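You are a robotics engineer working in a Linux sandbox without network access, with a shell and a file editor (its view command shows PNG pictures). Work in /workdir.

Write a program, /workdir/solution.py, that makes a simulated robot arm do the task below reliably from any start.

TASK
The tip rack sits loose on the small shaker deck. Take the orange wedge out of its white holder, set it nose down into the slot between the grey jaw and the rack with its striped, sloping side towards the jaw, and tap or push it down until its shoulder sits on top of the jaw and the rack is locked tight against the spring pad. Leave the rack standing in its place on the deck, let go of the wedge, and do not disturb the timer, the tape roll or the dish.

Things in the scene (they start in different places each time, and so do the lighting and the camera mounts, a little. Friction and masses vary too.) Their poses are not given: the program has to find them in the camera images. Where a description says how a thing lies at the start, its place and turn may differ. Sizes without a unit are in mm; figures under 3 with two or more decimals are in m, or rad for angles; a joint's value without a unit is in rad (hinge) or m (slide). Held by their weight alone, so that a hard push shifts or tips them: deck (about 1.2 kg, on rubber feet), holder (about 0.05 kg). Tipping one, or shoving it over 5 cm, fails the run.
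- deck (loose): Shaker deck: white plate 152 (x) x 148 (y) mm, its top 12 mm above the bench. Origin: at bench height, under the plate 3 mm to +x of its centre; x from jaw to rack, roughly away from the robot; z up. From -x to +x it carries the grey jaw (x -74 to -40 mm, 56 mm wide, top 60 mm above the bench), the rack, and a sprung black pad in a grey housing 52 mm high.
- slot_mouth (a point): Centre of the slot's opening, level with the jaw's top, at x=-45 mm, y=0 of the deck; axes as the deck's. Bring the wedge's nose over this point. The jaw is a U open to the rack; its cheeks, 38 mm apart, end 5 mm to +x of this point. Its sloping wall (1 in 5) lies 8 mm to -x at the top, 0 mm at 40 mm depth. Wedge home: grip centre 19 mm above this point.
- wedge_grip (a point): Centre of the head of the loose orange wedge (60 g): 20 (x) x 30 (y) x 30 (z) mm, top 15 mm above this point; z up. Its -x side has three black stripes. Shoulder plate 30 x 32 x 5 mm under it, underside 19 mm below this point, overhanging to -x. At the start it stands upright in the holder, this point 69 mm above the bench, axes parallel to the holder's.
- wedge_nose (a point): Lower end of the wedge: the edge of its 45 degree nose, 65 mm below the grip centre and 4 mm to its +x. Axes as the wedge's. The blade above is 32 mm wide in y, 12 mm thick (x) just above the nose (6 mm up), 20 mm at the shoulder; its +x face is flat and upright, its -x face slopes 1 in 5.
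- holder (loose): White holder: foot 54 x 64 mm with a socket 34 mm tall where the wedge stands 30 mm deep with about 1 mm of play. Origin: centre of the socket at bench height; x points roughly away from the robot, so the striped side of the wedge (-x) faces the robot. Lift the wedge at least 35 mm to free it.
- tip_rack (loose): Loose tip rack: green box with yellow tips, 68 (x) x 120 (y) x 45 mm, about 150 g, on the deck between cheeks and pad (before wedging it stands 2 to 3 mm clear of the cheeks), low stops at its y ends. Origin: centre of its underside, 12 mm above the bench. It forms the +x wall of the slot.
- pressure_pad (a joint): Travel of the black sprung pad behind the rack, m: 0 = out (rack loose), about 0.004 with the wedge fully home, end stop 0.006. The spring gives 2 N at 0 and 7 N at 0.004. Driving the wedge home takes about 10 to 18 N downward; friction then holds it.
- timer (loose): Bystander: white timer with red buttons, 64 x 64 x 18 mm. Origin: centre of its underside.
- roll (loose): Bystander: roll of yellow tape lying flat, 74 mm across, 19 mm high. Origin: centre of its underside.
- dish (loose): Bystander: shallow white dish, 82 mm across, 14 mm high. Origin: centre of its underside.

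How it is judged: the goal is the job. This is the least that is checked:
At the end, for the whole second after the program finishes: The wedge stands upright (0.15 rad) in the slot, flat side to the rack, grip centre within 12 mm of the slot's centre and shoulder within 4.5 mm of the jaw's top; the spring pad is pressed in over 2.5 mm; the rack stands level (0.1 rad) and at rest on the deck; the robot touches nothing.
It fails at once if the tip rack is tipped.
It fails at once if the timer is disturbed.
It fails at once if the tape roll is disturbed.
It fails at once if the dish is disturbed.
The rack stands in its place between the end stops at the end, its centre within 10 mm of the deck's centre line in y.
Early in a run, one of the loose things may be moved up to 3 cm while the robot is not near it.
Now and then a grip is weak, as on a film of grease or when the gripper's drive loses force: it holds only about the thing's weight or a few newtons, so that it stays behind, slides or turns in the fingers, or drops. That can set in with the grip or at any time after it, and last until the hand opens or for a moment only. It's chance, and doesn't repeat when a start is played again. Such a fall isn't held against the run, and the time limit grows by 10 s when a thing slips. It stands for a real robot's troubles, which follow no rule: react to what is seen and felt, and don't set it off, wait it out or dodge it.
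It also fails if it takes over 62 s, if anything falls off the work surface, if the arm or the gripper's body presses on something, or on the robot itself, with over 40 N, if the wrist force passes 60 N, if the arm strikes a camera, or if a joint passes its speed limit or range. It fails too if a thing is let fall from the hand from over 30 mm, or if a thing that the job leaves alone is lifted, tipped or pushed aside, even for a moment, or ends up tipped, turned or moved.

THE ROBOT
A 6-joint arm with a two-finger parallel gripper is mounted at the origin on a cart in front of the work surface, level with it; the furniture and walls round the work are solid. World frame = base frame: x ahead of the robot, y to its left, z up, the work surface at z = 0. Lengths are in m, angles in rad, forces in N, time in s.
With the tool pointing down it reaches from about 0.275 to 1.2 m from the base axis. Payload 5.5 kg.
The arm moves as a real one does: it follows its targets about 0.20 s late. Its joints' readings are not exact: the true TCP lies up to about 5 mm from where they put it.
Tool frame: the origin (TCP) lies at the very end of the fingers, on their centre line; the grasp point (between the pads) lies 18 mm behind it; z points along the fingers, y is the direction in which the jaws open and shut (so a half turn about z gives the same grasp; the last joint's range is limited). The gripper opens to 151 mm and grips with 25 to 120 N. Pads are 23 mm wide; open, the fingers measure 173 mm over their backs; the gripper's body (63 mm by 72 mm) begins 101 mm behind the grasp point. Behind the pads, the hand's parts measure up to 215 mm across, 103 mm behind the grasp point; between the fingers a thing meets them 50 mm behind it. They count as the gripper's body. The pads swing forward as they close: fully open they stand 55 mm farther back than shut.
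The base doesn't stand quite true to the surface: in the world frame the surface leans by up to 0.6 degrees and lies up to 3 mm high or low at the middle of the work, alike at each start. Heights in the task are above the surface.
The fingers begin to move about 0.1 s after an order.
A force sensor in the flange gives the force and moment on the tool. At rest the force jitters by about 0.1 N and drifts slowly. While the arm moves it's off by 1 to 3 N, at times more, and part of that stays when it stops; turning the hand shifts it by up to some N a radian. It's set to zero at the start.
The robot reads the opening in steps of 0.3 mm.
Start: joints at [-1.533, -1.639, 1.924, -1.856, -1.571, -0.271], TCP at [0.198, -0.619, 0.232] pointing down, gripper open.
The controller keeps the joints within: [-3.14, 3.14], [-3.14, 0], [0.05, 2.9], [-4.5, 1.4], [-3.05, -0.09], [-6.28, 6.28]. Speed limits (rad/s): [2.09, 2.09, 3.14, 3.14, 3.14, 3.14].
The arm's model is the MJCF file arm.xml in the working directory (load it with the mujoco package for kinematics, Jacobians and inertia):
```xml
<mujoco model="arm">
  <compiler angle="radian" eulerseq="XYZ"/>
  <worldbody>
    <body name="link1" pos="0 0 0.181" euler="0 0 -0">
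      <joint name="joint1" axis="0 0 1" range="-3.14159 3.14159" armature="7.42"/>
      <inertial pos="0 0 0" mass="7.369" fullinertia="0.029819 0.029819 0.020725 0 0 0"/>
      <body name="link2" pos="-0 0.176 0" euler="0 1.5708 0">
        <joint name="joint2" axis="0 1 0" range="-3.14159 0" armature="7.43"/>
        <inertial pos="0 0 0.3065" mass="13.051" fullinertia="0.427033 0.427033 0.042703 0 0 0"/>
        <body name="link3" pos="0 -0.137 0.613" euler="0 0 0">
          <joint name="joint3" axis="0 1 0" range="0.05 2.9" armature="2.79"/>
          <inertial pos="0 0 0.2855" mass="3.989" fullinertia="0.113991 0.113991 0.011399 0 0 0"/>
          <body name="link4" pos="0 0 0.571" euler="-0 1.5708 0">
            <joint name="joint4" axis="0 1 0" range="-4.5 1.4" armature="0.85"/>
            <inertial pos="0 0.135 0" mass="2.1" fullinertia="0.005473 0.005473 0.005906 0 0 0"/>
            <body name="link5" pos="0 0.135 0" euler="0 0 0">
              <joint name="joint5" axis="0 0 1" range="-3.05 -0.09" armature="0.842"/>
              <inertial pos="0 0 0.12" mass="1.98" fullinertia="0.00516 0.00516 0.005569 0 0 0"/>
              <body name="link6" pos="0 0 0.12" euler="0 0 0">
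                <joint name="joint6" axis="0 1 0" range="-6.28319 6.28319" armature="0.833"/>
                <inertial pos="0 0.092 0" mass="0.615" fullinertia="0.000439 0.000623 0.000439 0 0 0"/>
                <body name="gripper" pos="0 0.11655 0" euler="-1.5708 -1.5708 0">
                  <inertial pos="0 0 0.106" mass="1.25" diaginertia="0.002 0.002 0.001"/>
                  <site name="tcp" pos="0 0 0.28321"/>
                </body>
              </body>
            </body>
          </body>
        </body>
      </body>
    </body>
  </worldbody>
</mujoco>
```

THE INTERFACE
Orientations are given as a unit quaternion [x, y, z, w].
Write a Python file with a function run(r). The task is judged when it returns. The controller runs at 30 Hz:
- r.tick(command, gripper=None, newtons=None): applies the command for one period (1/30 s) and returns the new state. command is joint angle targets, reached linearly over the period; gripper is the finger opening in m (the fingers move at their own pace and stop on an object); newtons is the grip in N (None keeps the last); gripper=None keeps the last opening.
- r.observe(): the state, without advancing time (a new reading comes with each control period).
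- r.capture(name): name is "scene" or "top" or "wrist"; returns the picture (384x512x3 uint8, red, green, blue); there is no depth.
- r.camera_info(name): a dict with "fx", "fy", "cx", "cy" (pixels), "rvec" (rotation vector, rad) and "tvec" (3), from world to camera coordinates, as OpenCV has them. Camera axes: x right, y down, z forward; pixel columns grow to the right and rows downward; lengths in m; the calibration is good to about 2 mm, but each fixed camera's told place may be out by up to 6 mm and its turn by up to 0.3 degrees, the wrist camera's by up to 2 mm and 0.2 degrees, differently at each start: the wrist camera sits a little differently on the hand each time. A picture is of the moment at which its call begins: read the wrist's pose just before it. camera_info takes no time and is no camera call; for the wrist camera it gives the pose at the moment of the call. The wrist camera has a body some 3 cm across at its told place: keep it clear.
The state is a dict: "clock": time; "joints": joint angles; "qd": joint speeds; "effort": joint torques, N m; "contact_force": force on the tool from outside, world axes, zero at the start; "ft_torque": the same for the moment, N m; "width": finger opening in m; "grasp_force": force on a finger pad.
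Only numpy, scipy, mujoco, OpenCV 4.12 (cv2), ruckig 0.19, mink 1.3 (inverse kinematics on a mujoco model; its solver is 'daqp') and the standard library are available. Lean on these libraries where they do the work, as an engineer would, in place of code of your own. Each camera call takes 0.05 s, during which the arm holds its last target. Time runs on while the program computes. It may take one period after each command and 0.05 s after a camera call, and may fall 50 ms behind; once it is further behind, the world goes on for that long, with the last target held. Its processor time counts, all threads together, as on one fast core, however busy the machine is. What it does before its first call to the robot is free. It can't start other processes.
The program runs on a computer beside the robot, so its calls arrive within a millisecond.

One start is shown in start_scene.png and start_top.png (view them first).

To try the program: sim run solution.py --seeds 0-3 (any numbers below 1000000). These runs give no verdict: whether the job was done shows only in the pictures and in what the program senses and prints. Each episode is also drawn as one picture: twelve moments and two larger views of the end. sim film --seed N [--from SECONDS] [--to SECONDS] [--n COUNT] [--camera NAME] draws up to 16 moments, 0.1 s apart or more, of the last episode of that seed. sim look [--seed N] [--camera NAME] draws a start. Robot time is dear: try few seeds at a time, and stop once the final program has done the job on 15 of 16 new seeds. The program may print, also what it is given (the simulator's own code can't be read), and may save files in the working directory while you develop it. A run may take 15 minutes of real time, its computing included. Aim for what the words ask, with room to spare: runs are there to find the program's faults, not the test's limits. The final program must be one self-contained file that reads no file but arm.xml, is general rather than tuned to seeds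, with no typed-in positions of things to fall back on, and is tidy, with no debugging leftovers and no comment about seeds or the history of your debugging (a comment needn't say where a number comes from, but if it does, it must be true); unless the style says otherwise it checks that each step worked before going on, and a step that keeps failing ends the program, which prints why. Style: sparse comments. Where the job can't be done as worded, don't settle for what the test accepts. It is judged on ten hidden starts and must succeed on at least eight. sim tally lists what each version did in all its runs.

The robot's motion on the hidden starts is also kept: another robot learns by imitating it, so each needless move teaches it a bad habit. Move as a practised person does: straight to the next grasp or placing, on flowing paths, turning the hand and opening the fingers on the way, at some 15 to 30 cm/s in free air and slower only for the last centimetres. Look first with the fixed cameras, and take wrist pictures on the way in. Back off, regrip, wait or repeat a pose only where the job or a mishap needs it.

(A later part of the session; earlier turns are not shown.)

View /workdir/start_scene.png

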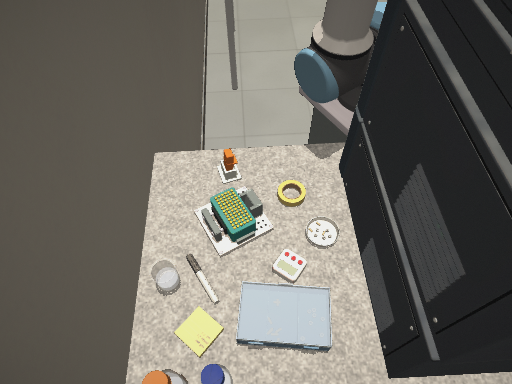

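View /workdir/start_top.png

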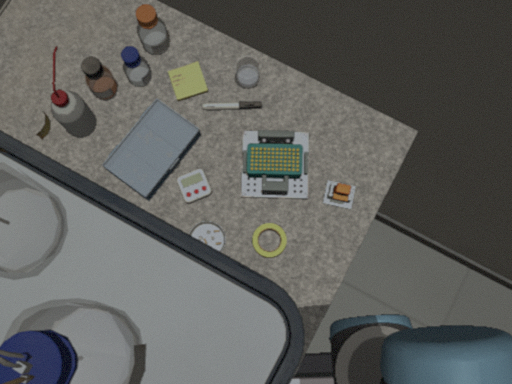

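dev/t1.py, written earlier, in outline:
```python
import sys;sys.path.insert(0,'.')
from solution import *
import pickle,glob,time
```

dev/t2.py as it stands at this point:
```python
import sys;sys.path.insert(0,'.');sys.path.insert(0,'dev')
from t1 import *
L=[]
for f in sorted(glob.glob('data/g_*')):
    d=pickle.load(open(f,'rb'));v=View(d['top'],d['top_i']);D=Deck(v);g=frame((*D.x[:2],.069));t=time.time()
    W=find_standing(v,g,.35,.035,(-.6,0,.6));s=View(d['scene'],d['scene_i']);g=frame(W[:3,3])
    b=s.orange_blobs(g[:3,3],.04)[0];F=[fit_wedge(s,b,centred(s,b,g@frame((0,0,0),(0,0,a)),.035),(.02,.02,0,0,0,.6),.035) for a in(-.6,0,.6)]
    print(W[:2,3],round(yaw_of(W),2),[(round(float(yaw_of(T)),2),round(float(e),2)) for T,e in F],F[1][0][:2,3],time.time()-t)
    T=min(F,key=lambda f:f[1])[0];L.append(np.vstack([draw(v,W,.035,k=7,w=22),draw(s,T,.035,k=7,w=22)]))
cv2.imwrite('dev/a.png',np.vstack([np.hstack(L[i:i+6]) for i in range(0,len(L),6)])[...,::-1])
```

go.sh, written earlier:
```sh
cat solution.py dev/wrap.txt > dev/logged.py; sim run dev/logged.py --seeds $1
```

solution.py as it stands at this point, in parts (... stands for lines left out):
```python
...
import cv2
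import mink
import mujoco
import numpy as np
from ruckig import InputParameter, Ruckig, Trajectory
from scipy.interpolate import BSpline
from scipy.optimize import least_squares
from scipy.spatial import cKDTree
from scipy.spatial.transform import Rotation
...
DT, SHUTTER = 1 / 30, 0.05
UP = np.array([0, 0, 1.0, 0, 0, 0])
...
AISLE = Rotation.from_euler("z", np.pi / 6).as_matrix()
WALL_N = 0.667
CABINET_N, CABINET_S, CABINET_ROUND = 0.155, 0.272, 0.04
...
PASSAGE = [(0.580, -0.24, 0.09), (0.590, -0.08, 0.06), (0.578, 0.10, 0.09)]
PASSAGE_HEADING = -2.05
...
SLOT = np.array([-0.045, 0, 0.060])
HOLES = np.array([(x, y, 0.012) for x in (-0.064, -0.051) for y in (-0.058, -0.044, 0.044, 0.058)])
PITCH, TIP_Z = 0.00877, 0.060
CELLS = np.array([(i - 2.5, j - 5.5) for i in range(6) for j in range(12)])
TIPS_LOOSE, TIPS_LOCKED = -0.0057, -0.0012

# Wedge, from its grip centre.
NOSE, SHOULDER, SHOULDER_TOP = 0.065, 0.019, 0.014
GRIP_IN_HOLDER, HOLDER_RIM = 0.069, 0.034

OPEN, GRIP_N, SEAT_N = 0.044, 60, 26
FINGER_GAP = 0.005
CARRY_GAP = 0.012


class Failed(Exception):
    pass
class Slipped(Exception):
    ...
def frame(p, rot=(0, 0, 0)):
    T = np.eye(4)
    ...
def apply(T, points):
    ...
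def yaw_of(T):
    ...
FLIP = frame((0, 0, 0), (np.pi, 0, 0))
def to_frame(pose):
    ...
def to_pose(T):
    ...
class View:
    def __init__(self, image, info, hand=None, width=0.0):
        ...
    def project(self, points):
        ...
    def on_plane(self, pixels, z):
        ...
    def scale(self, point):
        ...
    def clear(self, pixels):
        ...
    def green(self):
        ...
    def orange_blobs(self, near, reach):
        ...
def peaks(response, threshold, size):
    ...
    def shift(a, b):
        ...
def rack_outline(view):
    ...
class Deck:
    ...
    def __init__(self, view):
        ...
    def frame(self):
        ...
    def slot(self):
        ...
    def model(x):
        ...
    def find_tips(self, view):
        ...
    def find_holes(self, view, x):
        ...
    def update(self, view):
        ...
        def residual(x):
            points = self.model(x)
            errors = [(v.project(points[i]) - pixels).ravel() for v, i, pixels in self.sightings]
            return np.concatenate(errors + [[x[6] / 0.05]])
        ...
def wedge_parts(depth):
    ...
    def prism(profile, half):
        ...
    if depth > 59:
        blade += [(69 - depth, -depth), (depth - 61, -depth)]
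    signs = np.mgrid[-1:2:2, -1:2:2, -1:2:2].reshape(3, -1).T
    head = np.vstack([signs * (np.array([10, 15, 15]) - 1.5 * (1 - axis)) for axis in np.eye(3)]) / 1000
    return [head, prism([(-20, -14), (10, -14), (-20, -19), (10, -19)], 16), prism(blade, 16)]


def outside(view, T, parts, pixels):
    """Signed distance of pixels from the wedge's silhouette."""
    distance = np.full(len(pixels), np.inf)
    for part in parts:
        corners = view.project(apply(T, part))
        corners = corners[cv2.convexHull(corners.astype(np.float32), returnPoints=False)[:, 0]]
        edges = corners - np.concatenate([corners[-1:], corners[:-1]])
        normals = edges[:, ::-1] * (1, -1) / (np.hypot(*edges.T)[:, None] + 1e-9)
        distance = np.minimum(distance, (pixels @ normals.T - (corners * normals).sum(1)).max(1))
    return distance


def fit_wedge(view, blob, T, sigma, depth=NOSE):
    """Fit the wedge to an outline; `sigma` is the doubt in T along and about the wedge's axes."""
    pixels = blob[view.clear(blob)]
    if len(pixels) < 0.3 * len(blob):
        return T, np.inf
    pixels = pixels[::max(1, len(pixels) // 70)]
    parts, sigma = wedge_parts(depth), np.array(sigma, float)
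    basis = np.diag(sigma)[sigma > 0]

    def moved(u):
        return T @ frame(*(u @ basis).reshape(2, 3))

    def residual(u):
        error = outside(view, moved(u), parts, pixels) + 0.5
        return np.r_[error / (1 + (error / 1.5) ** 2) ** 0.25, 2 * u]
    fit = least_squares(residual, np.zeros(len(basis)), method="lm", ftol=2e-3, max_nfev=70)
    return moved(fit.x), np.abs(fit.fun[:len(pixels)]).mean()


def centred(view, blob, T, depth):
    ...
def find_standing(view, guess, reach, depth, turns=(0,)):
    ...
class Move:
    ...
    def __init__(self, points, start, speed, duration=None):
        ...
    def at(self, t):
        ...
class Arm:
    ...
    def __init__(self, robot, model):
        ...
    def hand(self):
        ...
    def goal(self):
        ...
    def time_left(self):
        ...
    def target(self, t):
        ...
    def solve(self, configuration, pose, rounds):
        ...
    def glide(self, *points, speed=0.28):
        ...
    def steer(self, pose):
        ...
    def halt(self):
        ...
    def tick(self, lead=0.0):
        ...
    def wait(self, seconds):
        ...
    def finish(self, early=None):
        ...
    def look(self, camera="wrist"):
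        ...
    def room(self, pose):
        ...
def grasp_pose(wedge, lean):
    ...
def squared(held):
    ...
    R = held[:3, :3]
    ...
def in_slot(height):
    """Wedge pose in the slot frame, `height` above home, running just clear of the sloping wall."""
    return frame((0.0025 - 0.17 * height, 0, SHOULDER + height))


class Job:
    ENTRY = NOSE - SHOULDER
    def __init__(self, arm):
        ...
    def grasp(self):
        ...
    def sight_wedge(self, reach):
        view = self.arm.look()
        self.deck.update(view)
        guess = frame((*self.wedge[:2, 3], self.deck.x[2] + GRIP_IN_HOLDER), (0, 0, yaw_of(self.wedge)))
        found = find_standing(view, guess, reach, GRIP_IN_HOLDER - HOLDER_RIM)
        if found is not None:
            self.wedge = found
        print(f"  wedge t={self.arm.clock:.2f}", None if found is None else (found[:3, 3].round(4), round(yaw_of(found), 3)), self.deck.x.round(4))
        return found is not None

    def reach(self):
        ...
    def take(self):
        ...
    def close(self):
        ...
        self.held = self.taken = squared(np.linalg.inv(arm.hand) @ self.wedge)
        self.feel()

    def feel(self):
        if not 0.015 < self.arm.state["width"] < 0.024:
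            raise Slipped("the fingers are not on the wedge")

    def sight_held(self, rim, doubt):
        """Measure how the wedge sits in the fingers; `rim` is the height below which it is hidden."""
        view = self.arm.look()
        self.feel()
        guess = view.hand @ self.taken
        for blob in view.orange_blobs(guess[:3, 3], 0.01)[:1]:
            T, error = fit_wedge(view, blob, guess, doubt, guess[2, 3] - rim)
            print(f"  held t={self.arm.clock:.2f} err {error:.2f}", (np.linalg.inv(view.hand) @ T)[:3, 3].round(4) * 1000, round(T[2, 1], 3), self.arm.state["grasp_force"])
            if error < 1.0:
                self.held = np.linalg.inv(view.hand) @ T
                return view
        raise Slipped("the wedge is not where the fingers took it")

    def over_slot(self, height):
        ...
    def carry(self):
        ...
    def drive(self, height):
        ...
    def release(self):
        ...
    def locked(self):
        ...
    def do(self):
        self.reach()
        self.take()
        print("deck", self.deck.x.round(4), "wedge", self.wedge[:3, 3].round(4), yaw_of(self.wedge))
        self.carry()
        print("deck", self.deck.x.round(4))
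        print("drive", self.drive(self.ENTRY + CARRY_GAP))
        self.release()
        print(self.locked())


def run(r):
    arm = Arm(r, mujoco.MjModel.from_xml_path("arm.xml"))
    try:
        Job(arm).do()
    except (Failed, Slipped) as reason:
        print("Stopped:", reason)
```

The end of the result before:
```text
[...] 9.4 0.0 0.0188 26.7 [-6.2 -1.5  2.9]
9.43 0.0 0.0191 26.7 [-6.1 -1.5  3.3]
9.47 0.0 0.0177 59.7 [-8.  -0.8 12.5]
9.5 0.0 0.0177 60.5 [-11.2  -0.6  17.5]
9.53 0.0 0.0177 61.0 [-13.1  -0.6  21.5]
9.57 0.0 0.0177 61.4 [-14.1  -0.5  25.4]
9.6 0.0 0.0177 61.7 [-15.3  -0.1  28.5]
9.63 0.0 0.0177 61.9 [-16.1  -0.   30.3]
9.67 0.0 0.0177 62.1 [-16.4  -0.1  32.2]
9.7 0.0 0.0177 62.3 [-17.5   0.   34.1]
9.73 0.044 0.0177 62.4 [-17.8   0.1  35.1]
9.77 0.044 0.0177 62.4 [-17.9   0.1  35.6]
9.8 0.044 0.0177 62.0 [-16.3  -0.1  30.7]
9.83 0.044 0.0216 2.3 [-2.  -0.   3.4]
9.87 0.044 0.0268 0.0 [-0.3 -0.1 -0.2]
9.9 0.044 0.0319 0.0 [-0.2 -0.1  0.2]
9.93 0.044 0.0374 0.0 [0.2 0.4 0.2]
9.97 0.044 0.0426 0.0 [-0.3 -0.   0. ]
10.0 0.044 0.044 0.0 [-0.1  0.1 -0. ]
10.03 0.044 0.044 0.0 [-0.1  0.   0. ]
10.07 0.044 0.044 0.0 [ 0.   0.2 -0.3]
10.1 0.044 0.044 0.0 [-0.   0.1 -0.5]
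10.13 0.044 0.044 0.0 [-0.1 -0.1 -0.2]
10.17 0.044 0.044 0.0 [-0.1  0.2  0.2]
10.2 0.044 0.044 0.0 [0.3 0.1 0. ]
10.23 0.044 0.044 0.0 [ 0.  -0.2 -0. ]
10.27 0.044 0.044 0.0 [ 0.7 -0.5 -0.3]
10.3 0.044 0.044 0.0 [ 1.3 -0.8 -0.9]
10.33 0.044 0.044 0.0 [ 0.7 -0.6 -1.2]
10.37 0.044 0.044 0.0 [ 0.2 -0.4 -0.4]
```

```bash
cd /workdir; python - <<'E'
s=open('solution.py').read()
a=s.index('    def sight_held(');b=s.index('def run(r)')
s=s[:a]+'''    def sight_held(self, doubt):
        """Measure how the wedge sits in the fingers."""
        view = self.arm.look()
        self.feel()
        guess = view.hand @ self.taken
        last = view.hand @ self.held
        in_socket = np.linalg.norm((last - self.wedge)[:2, 3]) < 0.01
        depth = last[2, 3] - self.deck.x[2] - HOLDER_RIM if in_socket else NOSE
        for blob in view.orange_blobs(last[:3, 3], 0.01)[:1]:
            T, error = fit_wedge(view, blob, guess, doubt, depth)
            print(f"  held t={self.arm.clock:.2f} err {error:.2f}", (np.linalg.inv(view.hand) @ T)[:3, 3].round(4) * 1000, round(T[2, 1], 3), round(self.arm.state["grasp_force"]))  # DBG
            if error < 1.5:
                self.held = np.linalg.inv(view.hand) @ T
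        self.deck.update(view)

    def over_slot(self, height):
        return to_pose(self.deck.slot @ in_slot(height) @ np.linalg.inv(self.held))

    def carry(self):
        """Lift the wedge out and bring its nose over the slot, watching it all the way."""
        arm, height = self.arm, self.ENTRY + CARRY_GAP
        start = arm.goal
        arm.glide(start + (self.over_slot(height)[2] + 0.004 - start[2]) * UP, speed=0.2)
        self.sight_held((0.002, 0.003, 0, 0, 0, 0))
        self.taken = self.held
        crossing = False
        while arm.time_left > 0.15 or not crossing:
            arm.wait(2 * DT)
            self.sight_held((0.002, 0.0003, 0.01, 0.1, 0, 0))
            slid = self.held[2, 3] - self.taken[2, 3]
            if slid > 0.004 and np.linalg.norm(arm.hand[:2, 3] - start[:2]) < 0.003:
                arm.halt()
                arm.glide(start + slid * UP, speed=0.1)
                arm.finish()
                raise Slipped("the wedge slid down in the fingers, so it was put back")
            if crossing:
                arm.steer(self.over_slot(height))
            elif arm.target(arm.time)[2] - start[2] > 0.04:
                arm.glide(self.over_slot(height))
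                crossing = True

    def drive(self, height):
        """Lower the wedge from `height` above home until the shoulder is felt on the jaw."""
        arm, axes = self.arm, self.deck.frame[:3, :3]
        home = self.over_slot(0)[2]
        zero, speed = arm.state["contact_force"], 0.0
        while True:
            force = axes.T @ (arm.state["contact_force"] - zero)
            actual = arm.hand[2, 3] - home
            if round(arm.clock / DT) % 6 == 0: print(f"  t={arm.clock:.2f} cmd {height*1000:.1f} act {actual*1000:.1f}", force.round(1), round(arm.state["grasp_force"]))  # DBG
            if actual > self.ENTRY + 0.004:
                zero = 0.7 * zero + 0.3 * arm.state["contact_force"]
            if force[2] > (10 if actual > self.ENTRY - 0.012 else SEAT_N):
                print(f"  stop {actual*1000:.1f}", force.round(1))  # DBG
                arm.halt()
                return actual
            if actual < -0.015:
                raise Slipped("nothing is felt under the fingers")
            self.feel()
            creep = 0.00025 * (SEAT_N + 8 - force[2])
            speed = min(speed + 0.3 * DT, 0.045, max(creep, 4.5 * (height - 0.001)))
            step = (in_slot(height - speed * DT) - in_slot(height))[:3, 3]
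            height -= speed * DT
            # The rack's spring pushes back along x; any other side force is given way to.
            step[:2] += 0.0003 * DT * (force[:2] - np.clip(force[:2], (-10, -3), (2, 3)))
            arm.base = arm.base + np.r_[axes @ step, 0, 0, 0]
            arm.tick()

    def release(self):
        arm = self.arm
        arm.halt()
        arm.width = OPEN
        arm.wait(0.2)
        arm.glide(arm.goal + 0.06 * UP, speed=0.2)
        arm.finish()

    def locked(self):
        view = self.arm.look()
        self.deck.sightings = []
        seen = self.deck.update(view)
        wedge = find_standing(view, self.deck.slot @ in_slot(0), 0.012, SHOULDER)
        print("deck", seen, self.deck.x.round(4), None if wedge is None else (np.linalg.inv(self.deck.slot) @ wedge)[:3, 3].round(4))  # DBG
        return seen and wedge is not None and self.deck.x[4] > TIPS_LOCKED - 0.0007

    def do(self):
        self.reach()
        for _ in range(4):
            try:
                self.take()
                self.carry()
                print("deck", self.deck.x.round(4))  # DBG
                self.drive(self.ENTRY + CARRY_GAP)
                self.release()
                print("LOCKED", self.locked())  # DBG
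                return
            except Slipped as reason:
                print("Slip:", reason)
                self.arm.halt()
                self.arm.width = OPEN
                self.arm.wait(0.4)
                self.arm.look("scene")
                if not self.sight_wedge(0.02):
                    raise Failed("lost")


'''+s[b:]
s=s.replace("frame((0.0025 - 0.17 * height,","frame((0.0025 - 0.17 * max(height, 0),").replace("0.044, 60, 26","0.044, 60, 21")
s=s.replace("self.deck.x.round(4))\n        return found","self.deck.x.round(4))  # DBG\n        return found")
open('solution.py','w').write(s)
E
bash dev/go.sh 2-5 | sed 's/np.float64//;s/array//' | head -300
```

```text
seed 2: ran (11.23 s)
  peaks (forces smoothed over 0.04 s; joint_speed as a share of its limit): {'wrist_N': 28.04, 'joint_speed': 0.34}
  printed:
      wedge t=3.07 None [ 0.6407  0.0727  0.     -0.2439 -0.0057  0.      0.    ]
      wedge t=3.25 None [ 0.6407  0.0727  0.     -0.2439 -0.0057  0.      0.    ]
      wedge t=3.43 None [ 0.6407  0.0727  0.     -0.2439 -0.0057  0.      0.    ]
      wedge t=3.62 None [ 0.6407  0.0727  0.     -0.2439 -0.0057  0.      0.    ]
      wedge t=3.80 (([0.5115, 0.1093, 0.0713]), (-0.211)) [ 0.6434  0.0727  0.0023 -0.241  -0.0056  0.0007  0.0002]
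      wedge t=4.08 (([0.5117, 0.1083, 0.0725]), (-0.248)) [ 0.6433  0.0721  0.0035 -0.2433 -0.0058  0.0006  0.0002]
      wedge t=4.27 (([0.5118, 0.1083, 0.0719]), (-0.222)) [ 0.6434  0.072   0.0029 -0.2426 -0.0057  0.0007  0.0004]
      wedge t=4.45 (([0.5118, 0.1084, 0.0713]), (-0.196)) [ 0.6435  0.072   0.0023 -0.2428 -0.0056  0.0008  0.0007]
      wedge t=4.63 (([0.5117, 0.1085, 0.0709]), (-0.194)) [ 0.6436  0.072   0.0019 -0.2417 -0.0055  0.0008  0.0004]
      held t=5.28 err 0.73 [ 0.7  0.5 -8.4] -0.0 60
      held t=5.43 err 0.62 [ 0.6  0.3 -8.5] -0.037 60
      held t=5.58 err 0.67 [ 0.6  0.4 -8.6] -0.032 60
      held t=5.73 err 0.68 [ 0.6  0.4 -8.9] -0.01 60
      held t=5.88 err 0.62 [ 0.5  0.5 -9.3] 0.027 60
      held t=6.03 err 0.62 [ 0.5  0.8 -9.1] 0.022 60
      held t=6.18 err 0.46 [ 0.6  0.9 -9. ] 0.02 60
      held t=6.33 err 0.66 [ 0.5  0.6 -9.1] 0.006 60
      held t=6.48 err 0.57 [ 0.6  0.3 -9.1] -0.01 60
      held t=6.63 err 0.46 [ 0.6  0.2 -9. ] -0.014 60
    deck [ 0.6437  0.0714  0.0027 -0.2436 -0.0056  0.0008  0.001 ]
      stop 0.4 [-9.9 -2.  23.6]
    deck True [ 0.642   0.071   0.0026 -0.2522 -0.0002  0.0015  0.0076] None
    LOCKED False
    log 212271
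seed 3: ran (13.67 s)
  peaks (forces smoothed over 0.04 s; joint_speed as a share of its limit): {'wrist_N': 28.24, 'joint_speed': 0.34}
  printed:
      wedge t=3.03 None [ 0.6384  0.0641  0.      0.0492 -0.0057  0.      0.    ]
      wedge t=3.22 None [ 0.6384  0.0641  0.      0.0492 -0.0057  0.      0.    ]
      wedge t=3.40 None [ 0.6384  0.0641  0.      0.0492 -0.0057  0.      0.    ]
      wedge t=3.58 None [ 0.6461  0.0703  0.0033  0.0509 -0.006  -0.0005  0.0039]
      wedge t=3.77 (([0.5072, 0.0951, 0.0727]), (0.119)) [ 0.6464  0.0701  0.0037  0.0471 -0.0062 -0.0003  0.0042]
      wedge t=4.05 (([0.5074, 0.0954, 0.0729]), (0.131)) [ 0.6464  0.0701  0.0039  0.0497 -0.0061 -0.0004  0.0016]
      wedge t=4.23 (([0.5073, 0.0953, 0.0729]), (0.139)) [ 0.6464  0.0702  0.0039  0.051  -0.0061 -0.0004  0.001 ]
      wedge t=4.42 (([0.5074, 0.0952, 0.0729]), (0.14)) [ 0.6464  0.0702  0.0039  0.0519 -0.0061 -0.0005  0.0008]
      wedge t=4.60 (([0.5074, 0.0951, 0.0727]), (0.154)) [ 0.6465  0.0702  0.0037  0.0518 -0.0061 -0.0004  0.0011]
      held t=5.22 err 0.60 [ 0.6  0.5 -8.4] -0.0 60
      held t=5.37 err 0.61 [ 0.5  0.5 -8.2] -0.024 60
      held t=5.52 err 0.65 [ 0.5  0.4 -8. ] -0.025 60
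      held t=5.67 err 0.50 [ 0.5  0.5 -8.6] -0.013 20
      held t=5.82 err 0.41 [ 0.5  0.8 -3.2] 0.015 66
    Slip: the wedge slid down in the fingers, so it was put back
      wedge t=6.93 (([0.5054, 0.0938, 0.0729]), (0.193)) [ 0.6465  0.0702  0.0039  0.0508 -0.0062 -0.0005  0.0023]
      wedge t=7.17 (([0.5054, 0.0936, 0.0729]), (0.202)) [ 0.6465  0.0702  0.0039  0.0508 -0.0062 -0.0005  0.0024]
      held t=7.82 err 0.70 [ 0.4  0.2 -8.4] 0.0 60
      held t=7.97 err 0.64 [ 0.3 -0.1 -8.3] -0.016 59
      held t=8.12 err 0.67 [ 0.3 -0.  -8.3] -0.013 60
      held t=8.27 err 0.66 [ 0.3 -0.3 -8.6] -0.004 60
      held t=8.42 err 0.45 [ 0.3 -0.1 -8.9] 0.02 60
      held t=8.57 err 0.52 [ 0.3  0.1 -8.8] 0.021 60
      held t=8.72 err 0.44 [ 0.3 -0.2 -8.7] 0.017 60
      held t=8.87 err 0.44 [ 0.3 -0.3 -8.7] 0.002 60
      held t=9.02 err 0.45 [ 0.3 -0.4 -8.7] -0.006 60
      held t=9.17 err 0.48 [ 0.3 -0.3 -8.7] -0.005 60
    deck [ 0.6463  0.0701  0.0037  0.0539 -0.006  -0.0006 -0.0012]
      stop 1.3 [-8.4 -1.1 22.5]
    deck True [ 0.6455  0.0694  0.0026  0.0446 -0.0004 -0.0002  0.0066] None
    LOCKED False
    log 205243
seed 4: ran (11.23 s)
  peaks (forces smoothed over 0.04 s; joint_speed as a share of its limit): {'wrist_N': 25.4, 'joint_speed': 0.34}
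  printed:
      wedge t=2.90 None [ 0.5726  0.1973  0.     -0.2587 -0.0057  0.      0.    ]
      wedge t=3.08 None [ 0.5726  0.1973  0.     -0.2587 -0.0057  0.      0.    ]
      wedge t=3.27 None [ 0.5726  0.1973  0.     -0.2587 -0.0057  0.      0.    ]
      wedge t=3.45 (([0.5566, 0.063 , 0.069 ]), (0.034)) [ 0.5726  0.1973  0.     -0.2587 -0.0057  0.      0.    ]
      wedge t=3.73 (([0.5575, 0.0622, 0.069 ]), (0.008)) [ 0.5726  0.1973  0.     -0.2587 -0.0057  0.      0.    ]
      wedge t=3.92 (([0.5577, 0.0622, 0.069 ]), (0.024)) [ 0.5726  0.1973  0.     -0.2587 -0.0057  0.      0.    ]
      wedge t=4.10 (([0.5576, 0.0622, 0.069 ]), (0.041)) [ 0.5726  0.1973  0.     -0.2587 -0.0057  0.      0.    ]
      wedge t=4.28 (([0.5576, 0.062 , 0.069 ]), (0.049)) [ 0.5726  0.1973  0.     -0.2587 -0.0057  0.      0.    ]
      held t=4.93 err 0.76 [ 0.   0.  -8.4] 0.0 60
      held t=5.08 err 0.73 [-0.1  0.2 -8.2] -0.009 60
      held t=5.23 err 0.73 [-0.1  0.  -8.8] -0.016 60
      held t=5.38 err 0.72 [-0.1 -0.1 -8.5] 0.006 60
      held t=5.53 err 0.52 [-0.1 -0.5 -8.3] 0.024 60
      held t=5.68 err 0.53 [-0.1 -0.5 -9.5] 0.017 60
      held t=5.83 err 0.67 [-0.1 -0.1 -8.1] 0.023 60
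      held t=5.98 err 0.55 [-0.1 -0.2 -8.5] 0.013 60
      held t=6.13 err 0.47 [-0.1 -0.6 -9.2] -0.0 60
      held t=6.28 err 0.38 [-0.1 -0.6 -7.9] 0.003 60
      held t=6.43 err 0.50 [-0.1 -0.6 -8. ] -0.005 60
    deck [ 0.5874  0.1957  0.0013 -0.247  -0.0057 -0.0007  0.0005]
      stop -0.9 [-8.4 -3.9 21.4]
    deck True [ 0.5864  0.1952  0.0008 -0.2563 -0.0005 -0.0001  0.0089] None
    LOCKED False
    log 228882
seed 5: ran (11.75 s)
  peaks (forces smoothed over 0.04 s; joint_speed as a share of its limit): {'wrist_N': 26.33, 'joint_speed': 0.34}
  printed:
      wedge t=3.30 None [ 0.6196  0.2115  0.     -0.1235 -0.0057  0.      0.    ]
      wedge t=3.48 None [ 0.6196  0.2115  0.     -0.1235 -0.0057  0.      0.    ]
      wedge t=3.67 None [ 0.6196  0.2115  0.     -0.1235 -0.0057  0.      0.    ]
      wedge t=3.85 None [ 0.6196  0.2115  0.     -0.1235 -0.0057  0.      0.    ]
      wedge t=4.03 (([0.4543, 0.1664, 0.0694]), (0.045)) [ 0.6302  0.2105  0.0004 -0.1259 -0.0058 -0.0007  0.0003]
      wedge t=4.32 (([0.4544, 0.1662, 0.0698]), (0.047)) [ 0.6302  0.2104  0.0008 -0.1258 -0.0059 -0.0008 -0.0004]
      wedge t=4.50 (([0.4545, 0.1659, 0.0697]), (0.046)) [ 0.6304  0.2103  0.0007 -0.1272 -0.006  -0.0007  0.0011]
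      wedge t=4.68 (([0.4545, 0.1658, 0.0697]), (0.06)) [ 0.6304  0.2103  0.0007 -0.1262 -0.006  -0.0007  0.0003]
      wedge t=4.87 (([0.4544, 0.1654, 0.0695]), (0.078)) [ 0.6305  0.2104  0.0005 -0.1265 -0.006  -0.0007  0.0009]
      held t=5.52 err 0.82 [ 0.9  0.  -6.7] -0.0 58
      held t=5.67 err 0.79 [ 0.9  0.1 -7.1] -0.029 58
      held t=5.82 err 0.80 [ 0.8  0.1 -7.4] -0.029 58
      held t=5.97 err 0.74 [ 0.7  0.1 -8.2] -0.02 58
      held t=6.12 err 0.65 [ 0.8  0.2 -7.2] 0.023 58
      held t=6.27 err 0.68 [ 0.8  0.3 -7.4] 0.026 58
      held t=6.42 err 0.60 [ 0.8  0.2 -7.1] 0.021 58
      held t=6.57 err 0.59 [ 0.8  0.2 -7.1] 0.006 58
      held t=6.72 err 0.62 [ 0.8  0.2 -7.2] -0.002 58
      held t=6.87 err 0.53 [ 0.7  0.1 -8.3] -0.016 58
      held t=7.02 err 0.51 [ 0.5  1.1 -9.3] -0.019 21
    deck [ 0.6307  0.2103  0.0004 -0.1275 -0.0059 -0.0006  0.001 ]
      t=7.20 cmd 54.7 act 59.1 [ 0.  -0.6 -0.2] 16
      t=7.40 cmd 45.7 act 53.7 [-0.   0.   0.2] 16
      t=7.60 cmd 36.7 act 45.3 [-0.6  0.  -0.3] 16
      t=7.80 cmd 27.7 act 36.3 [-0.7  0.2 -0.7] 16
      t=8.00 cmd 18.7 act 27.4 [ 0.1  1.  -0.2] 16
      t=8.20 cmd 9.7 act 18.5 [-0.4  0.4  1.6] 16
      t=8.40 cmd 4.3 act 9.8 [-1.2  0.2  2.7] 65
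      t=8.60 cmd 2.2 act 4.8 [-2.   0.7  3.3] 65
      t=8.80 cmd 1.0 act 2.5 [-2.3  0.3  4.4] 65
      t=9.00 cmd -0.3 act 1.1 [-2.6 -0.   4.1] 65
      t=9.20 cmd -1.5 act 0.0 [-4.7 -1.1 11.2] 66
      stop -0.3 [-8.6 -2.2 22.3]
    deck True [ 0.6298  0.2093  0.0009 -0.1382 -0.0004  0.0004  0.0104] None
    LOCKED False
    log 215162
seed 2 drawn, picture: /workdir/pics/film_20_2.png
seed 3 drawn, picture: /workdir/pics/film_20_3.png
seed 4 drawn, picture: /workdir/pics/film_20_4.png
seed 5 drawn, picture: /workdir/pics/film_20_5.png
4 run
```

```bash
cd /workdir; cat > dev/t3.py <<'E'
import sys;sys.path.insert(0,'.');sys.path.insert(0,'dev')
from t1 import *
cfg=mink.Configuration(mujoco.MjModel.from_xml_path('arm.xml'))
def views(tag):
    log,pics=pickle.load(open('data/r_%s.pkl'%tag,'rb'));V=[]
    for n,s,ci,im in pics:
        cfg.update(s['joints']);H=cfg.get_transform_frame_to_world('tcp','site').as_matrix()
        v=View(im,ci,H if n=='wrist' else None,s['width']);v.t=s['clock'];v.n=n;V.append(v)
    return V
if __name__=='__main__':
  rows=[]
  for tag,p in(('212271',(.5118,.1084,.0715)),('205243',(.5074,.0952,.0729)),('215162',(.4545,.1658,.0697)),('228882',(.5576,.062,.070))):
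    V=views(tag);L=[];W=frame(p)
    for k in(6,8,10):
        T=find_standing(V[k],W,.03,.035,(-.2,.2))
        if T is None: T=W
        print(tag,k,round(yaw_of(T),3),round(yaw_of(V[k].hand)+np.pi/2,3),T[:3,3]);L.append(draw(V[k],T,.035,k=6,w=38))
    v=V[-1];L.append(draw(v,frame(apply(v.hand,np.array([0,0,.05])),(0,0,yaw_of(v.hand)+np.pi/2)),.019,k=6,w=38));rows.append(np.hstack(L))
  cv2.imwrite('dev/a.png',np.vstack(rows)[...,::-1])
E
python dev/t3.py
```

View /workdir/dev/a.png

```text
212271 6 -0.209 -0.31 [0.5115 0.1092 0.0715]
212271 8 -0.215 -0.238 [0.5117 0.1085 0.0715]
212271 10 -0.191 -0.222 [0.5117 0.1082 0.0715]
205243 6 0.145 0.069 [0.5071 0.0949 0.0729]
205243 8 0.141 0.117 [0.5073 0.0953 0.0729]
205243 10 0.16 0.135 [0.5074 0.095  0.0729]
215162 6 0.048 -0.015 [0.4543 0.1662 0.0697]
215162 8 0.047 0.04 [0.4545 0.1659 0.0697]
215162 10 0.079 0.048 [0.4544 0.1653 0.0697]
228882 6 -0.02 -0.005 [0.5576 0.0619 0.07  ]
228882 8 0.041 0.024 [0.5576 0.0618 0.07  ]
228882 10 0.0 0.049 [0.5576 0.062  0.07  ]
```

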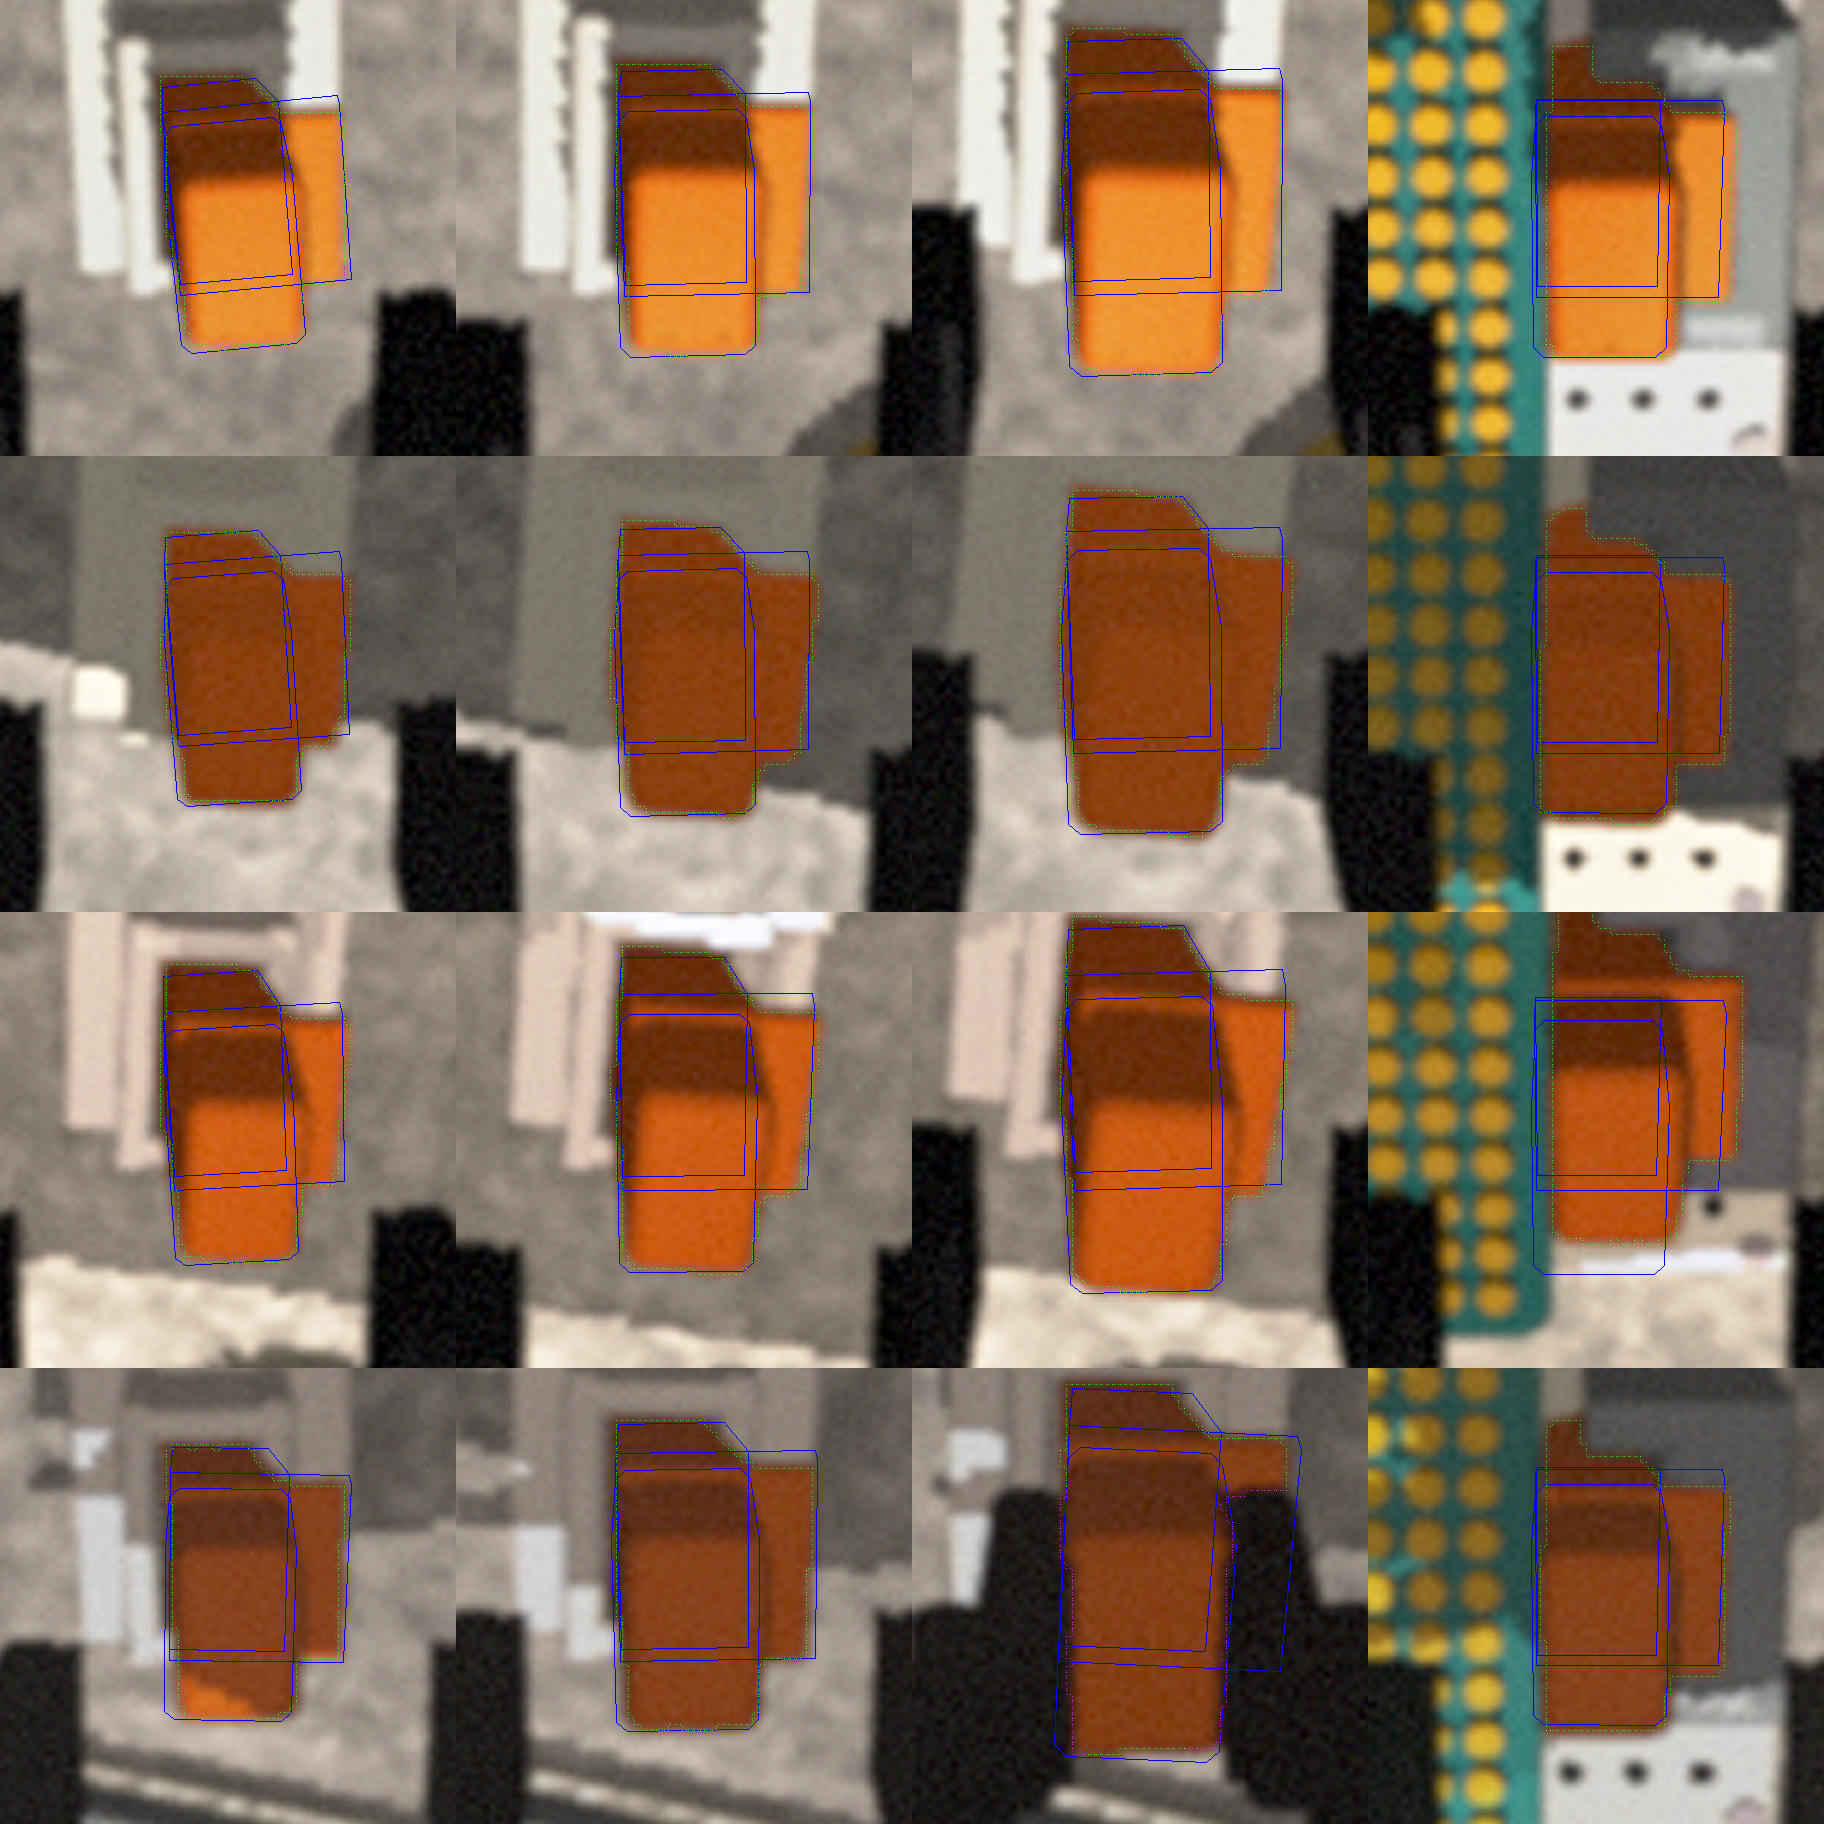

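```bash
cd /workdir; python - <<'E'
s=open('solution.py').read()
a=s.index('def outside(');b=s.index('def fit_wedge(')
s=s[:a]+'''def outside(corners, pixels):
    """Signed distance of pixels from the convex hull of the corners."""
    corners = corners[cv2.convexHull(corners.astype(np.float32), returnPoints=False)[:, 0]]
    edges = corners - np.concatenate([corners[-1:], corners[:-1]])
    normals = edges[:, ::-1] * (1, -1) / (np.hypot(*edges.T)[:, None] + 1e-9)
    return (pixels @ normals.T - (corners * normals).sum(1)).max(1)


'''+s[b:]
s=s.replace('''    """Fit the wedge to an outline; `sigma` is the doubt in T along and about the wedge's axes."""''','''    """Fit the wedge to an outline. `sigma` is the doubt in T along and about the wedge's axes;
    the blade may be hidden below `depth`."""''')
s=s.replace("parts, sigma = wedge_parts(depth), np.array","parts, sigma = wedge_parts(depth) + wedge_parts(NOSE)[2:], np.array")
s=s.replace('''        error = outside(view, moved(u), parts, pixels) + 0.5
''','''        pose = moved(u)
        distances = np.array([outside(view.project(apply(pose, part)), pixels) + 0.5 for part in parts])
        error = np.minimum(distances[:3].min(0), 0) + np.maximum(distances.min(0), 0)
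''').replace("[[x[6] / 0.05]]","[[x[6] / 0.002]]")
open('solution.py','w').write(s)
E
python dev/t3.py; python dev/t2.py; python dev/t3.py >/dev/null
```

View /workdir/dev/a.png

```text
212271 6 -0.192 -0.31 [0.5116 0.1098 0.0715]
212271 8 -0.194 -0.238 [0.5118 0.1092 0.0715]
212271 10 -0.183 -0.222 [0.5117 0.1088 0.0715]
205243 6 0.156 0.069 [0.507  0.0953 0.0729]
205243 8 0.156 0.117 [0.5071 0.0958 0.0729]
205243 10 0.169 0.135 [0.5072 0.0955 0.0729]
215162 6 0.061 -0.015 [0.4542 0.1669 0.0697]
215162 8 0.052 0.04 [0.4544 0.1668 0.0697]
215162 10 0.079 0.048 [0.4544 0.166  0.0697]
228882 6 0.031 -0.005 [0.5573 0.0624 0.07  ]
228882 8 0.054 0.024 [0.5576 0.0622 0.07  ]
228882 10 0.0 0.049 [0.5576 0.062  0.07  ]
[0.4998 0.0759] 0.2 [(-1.03, 0.73), (0.26, 0.2), (0.46, 0.21)] [0.5114 0.0718] 0.21298646926879883
[0.4475 0.0442] -0.5 [(-0.7, 0.35), (-0.46, 0.36), (0.93, 0.46)] [0.4381 0.0441] 0.21518826484680176
[0.5147 0.1105] -0.24 [(-0.68, 0.62), (-0.26, 0.21), (0.5, 0.56)] [0.5122 0.1196] 0.18339204788208008
[0.5044 0.0944] 0.02 [(-1.05, 0.66), (0.09, 0.24), (0.13, 0.24)] [0.5075 0.0993] 0.1875760555267334
[0.4505 0.1696] -0.13 [(-0.04, 0.23), (-0.03, 0.23), (-0.01, 0.23)] [0.4563 0.1669] 0.2633829116821289
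[0.548  0.0676] 0.01 [(-0.91, 0.5), (-0.01, 0.24), (0.04, 0.25)] [0.5532 0.0613] 0.16459369659423828
[0.474  0.1581] 0.63 [(0.59, 0.19), (0.61, 0.18), (0.65, 0.17)] [0.4767 0.1592] 0.1616971492767334
[0.4381 0.1254] -0.15 [(-0.16, 0.24), (-0.14, 0.24), (0.5, 0.49)] [0.4347 0.1289] 0.13028693199157715
[0.4844 0.0245] -0.55 [(-0.63, 0.38), (-0.62, 0.38), (1.02, 0.61)] [0.4766 0.0276] 0.15490412712097168
[0.4522 0.1224] -0.09 [(-0.15, 0.21), (-0.13, 0.2), (0.55, 0.51)] [0.459  0.1254] 0.14470267295837402
[0.5123 0.1568] -0.15 [(-0.99, 0.59), (-0.14, 0.18), (-0.12, 0.18)] [0.5141 0.1601] 0.20563864707946777
[0.377  0.1661] 0.18 [(0.13, 0.22), (0.18, 0.22), (0.23, 0.22)] [0.3804 0.1636] 0.18982625007629395
```

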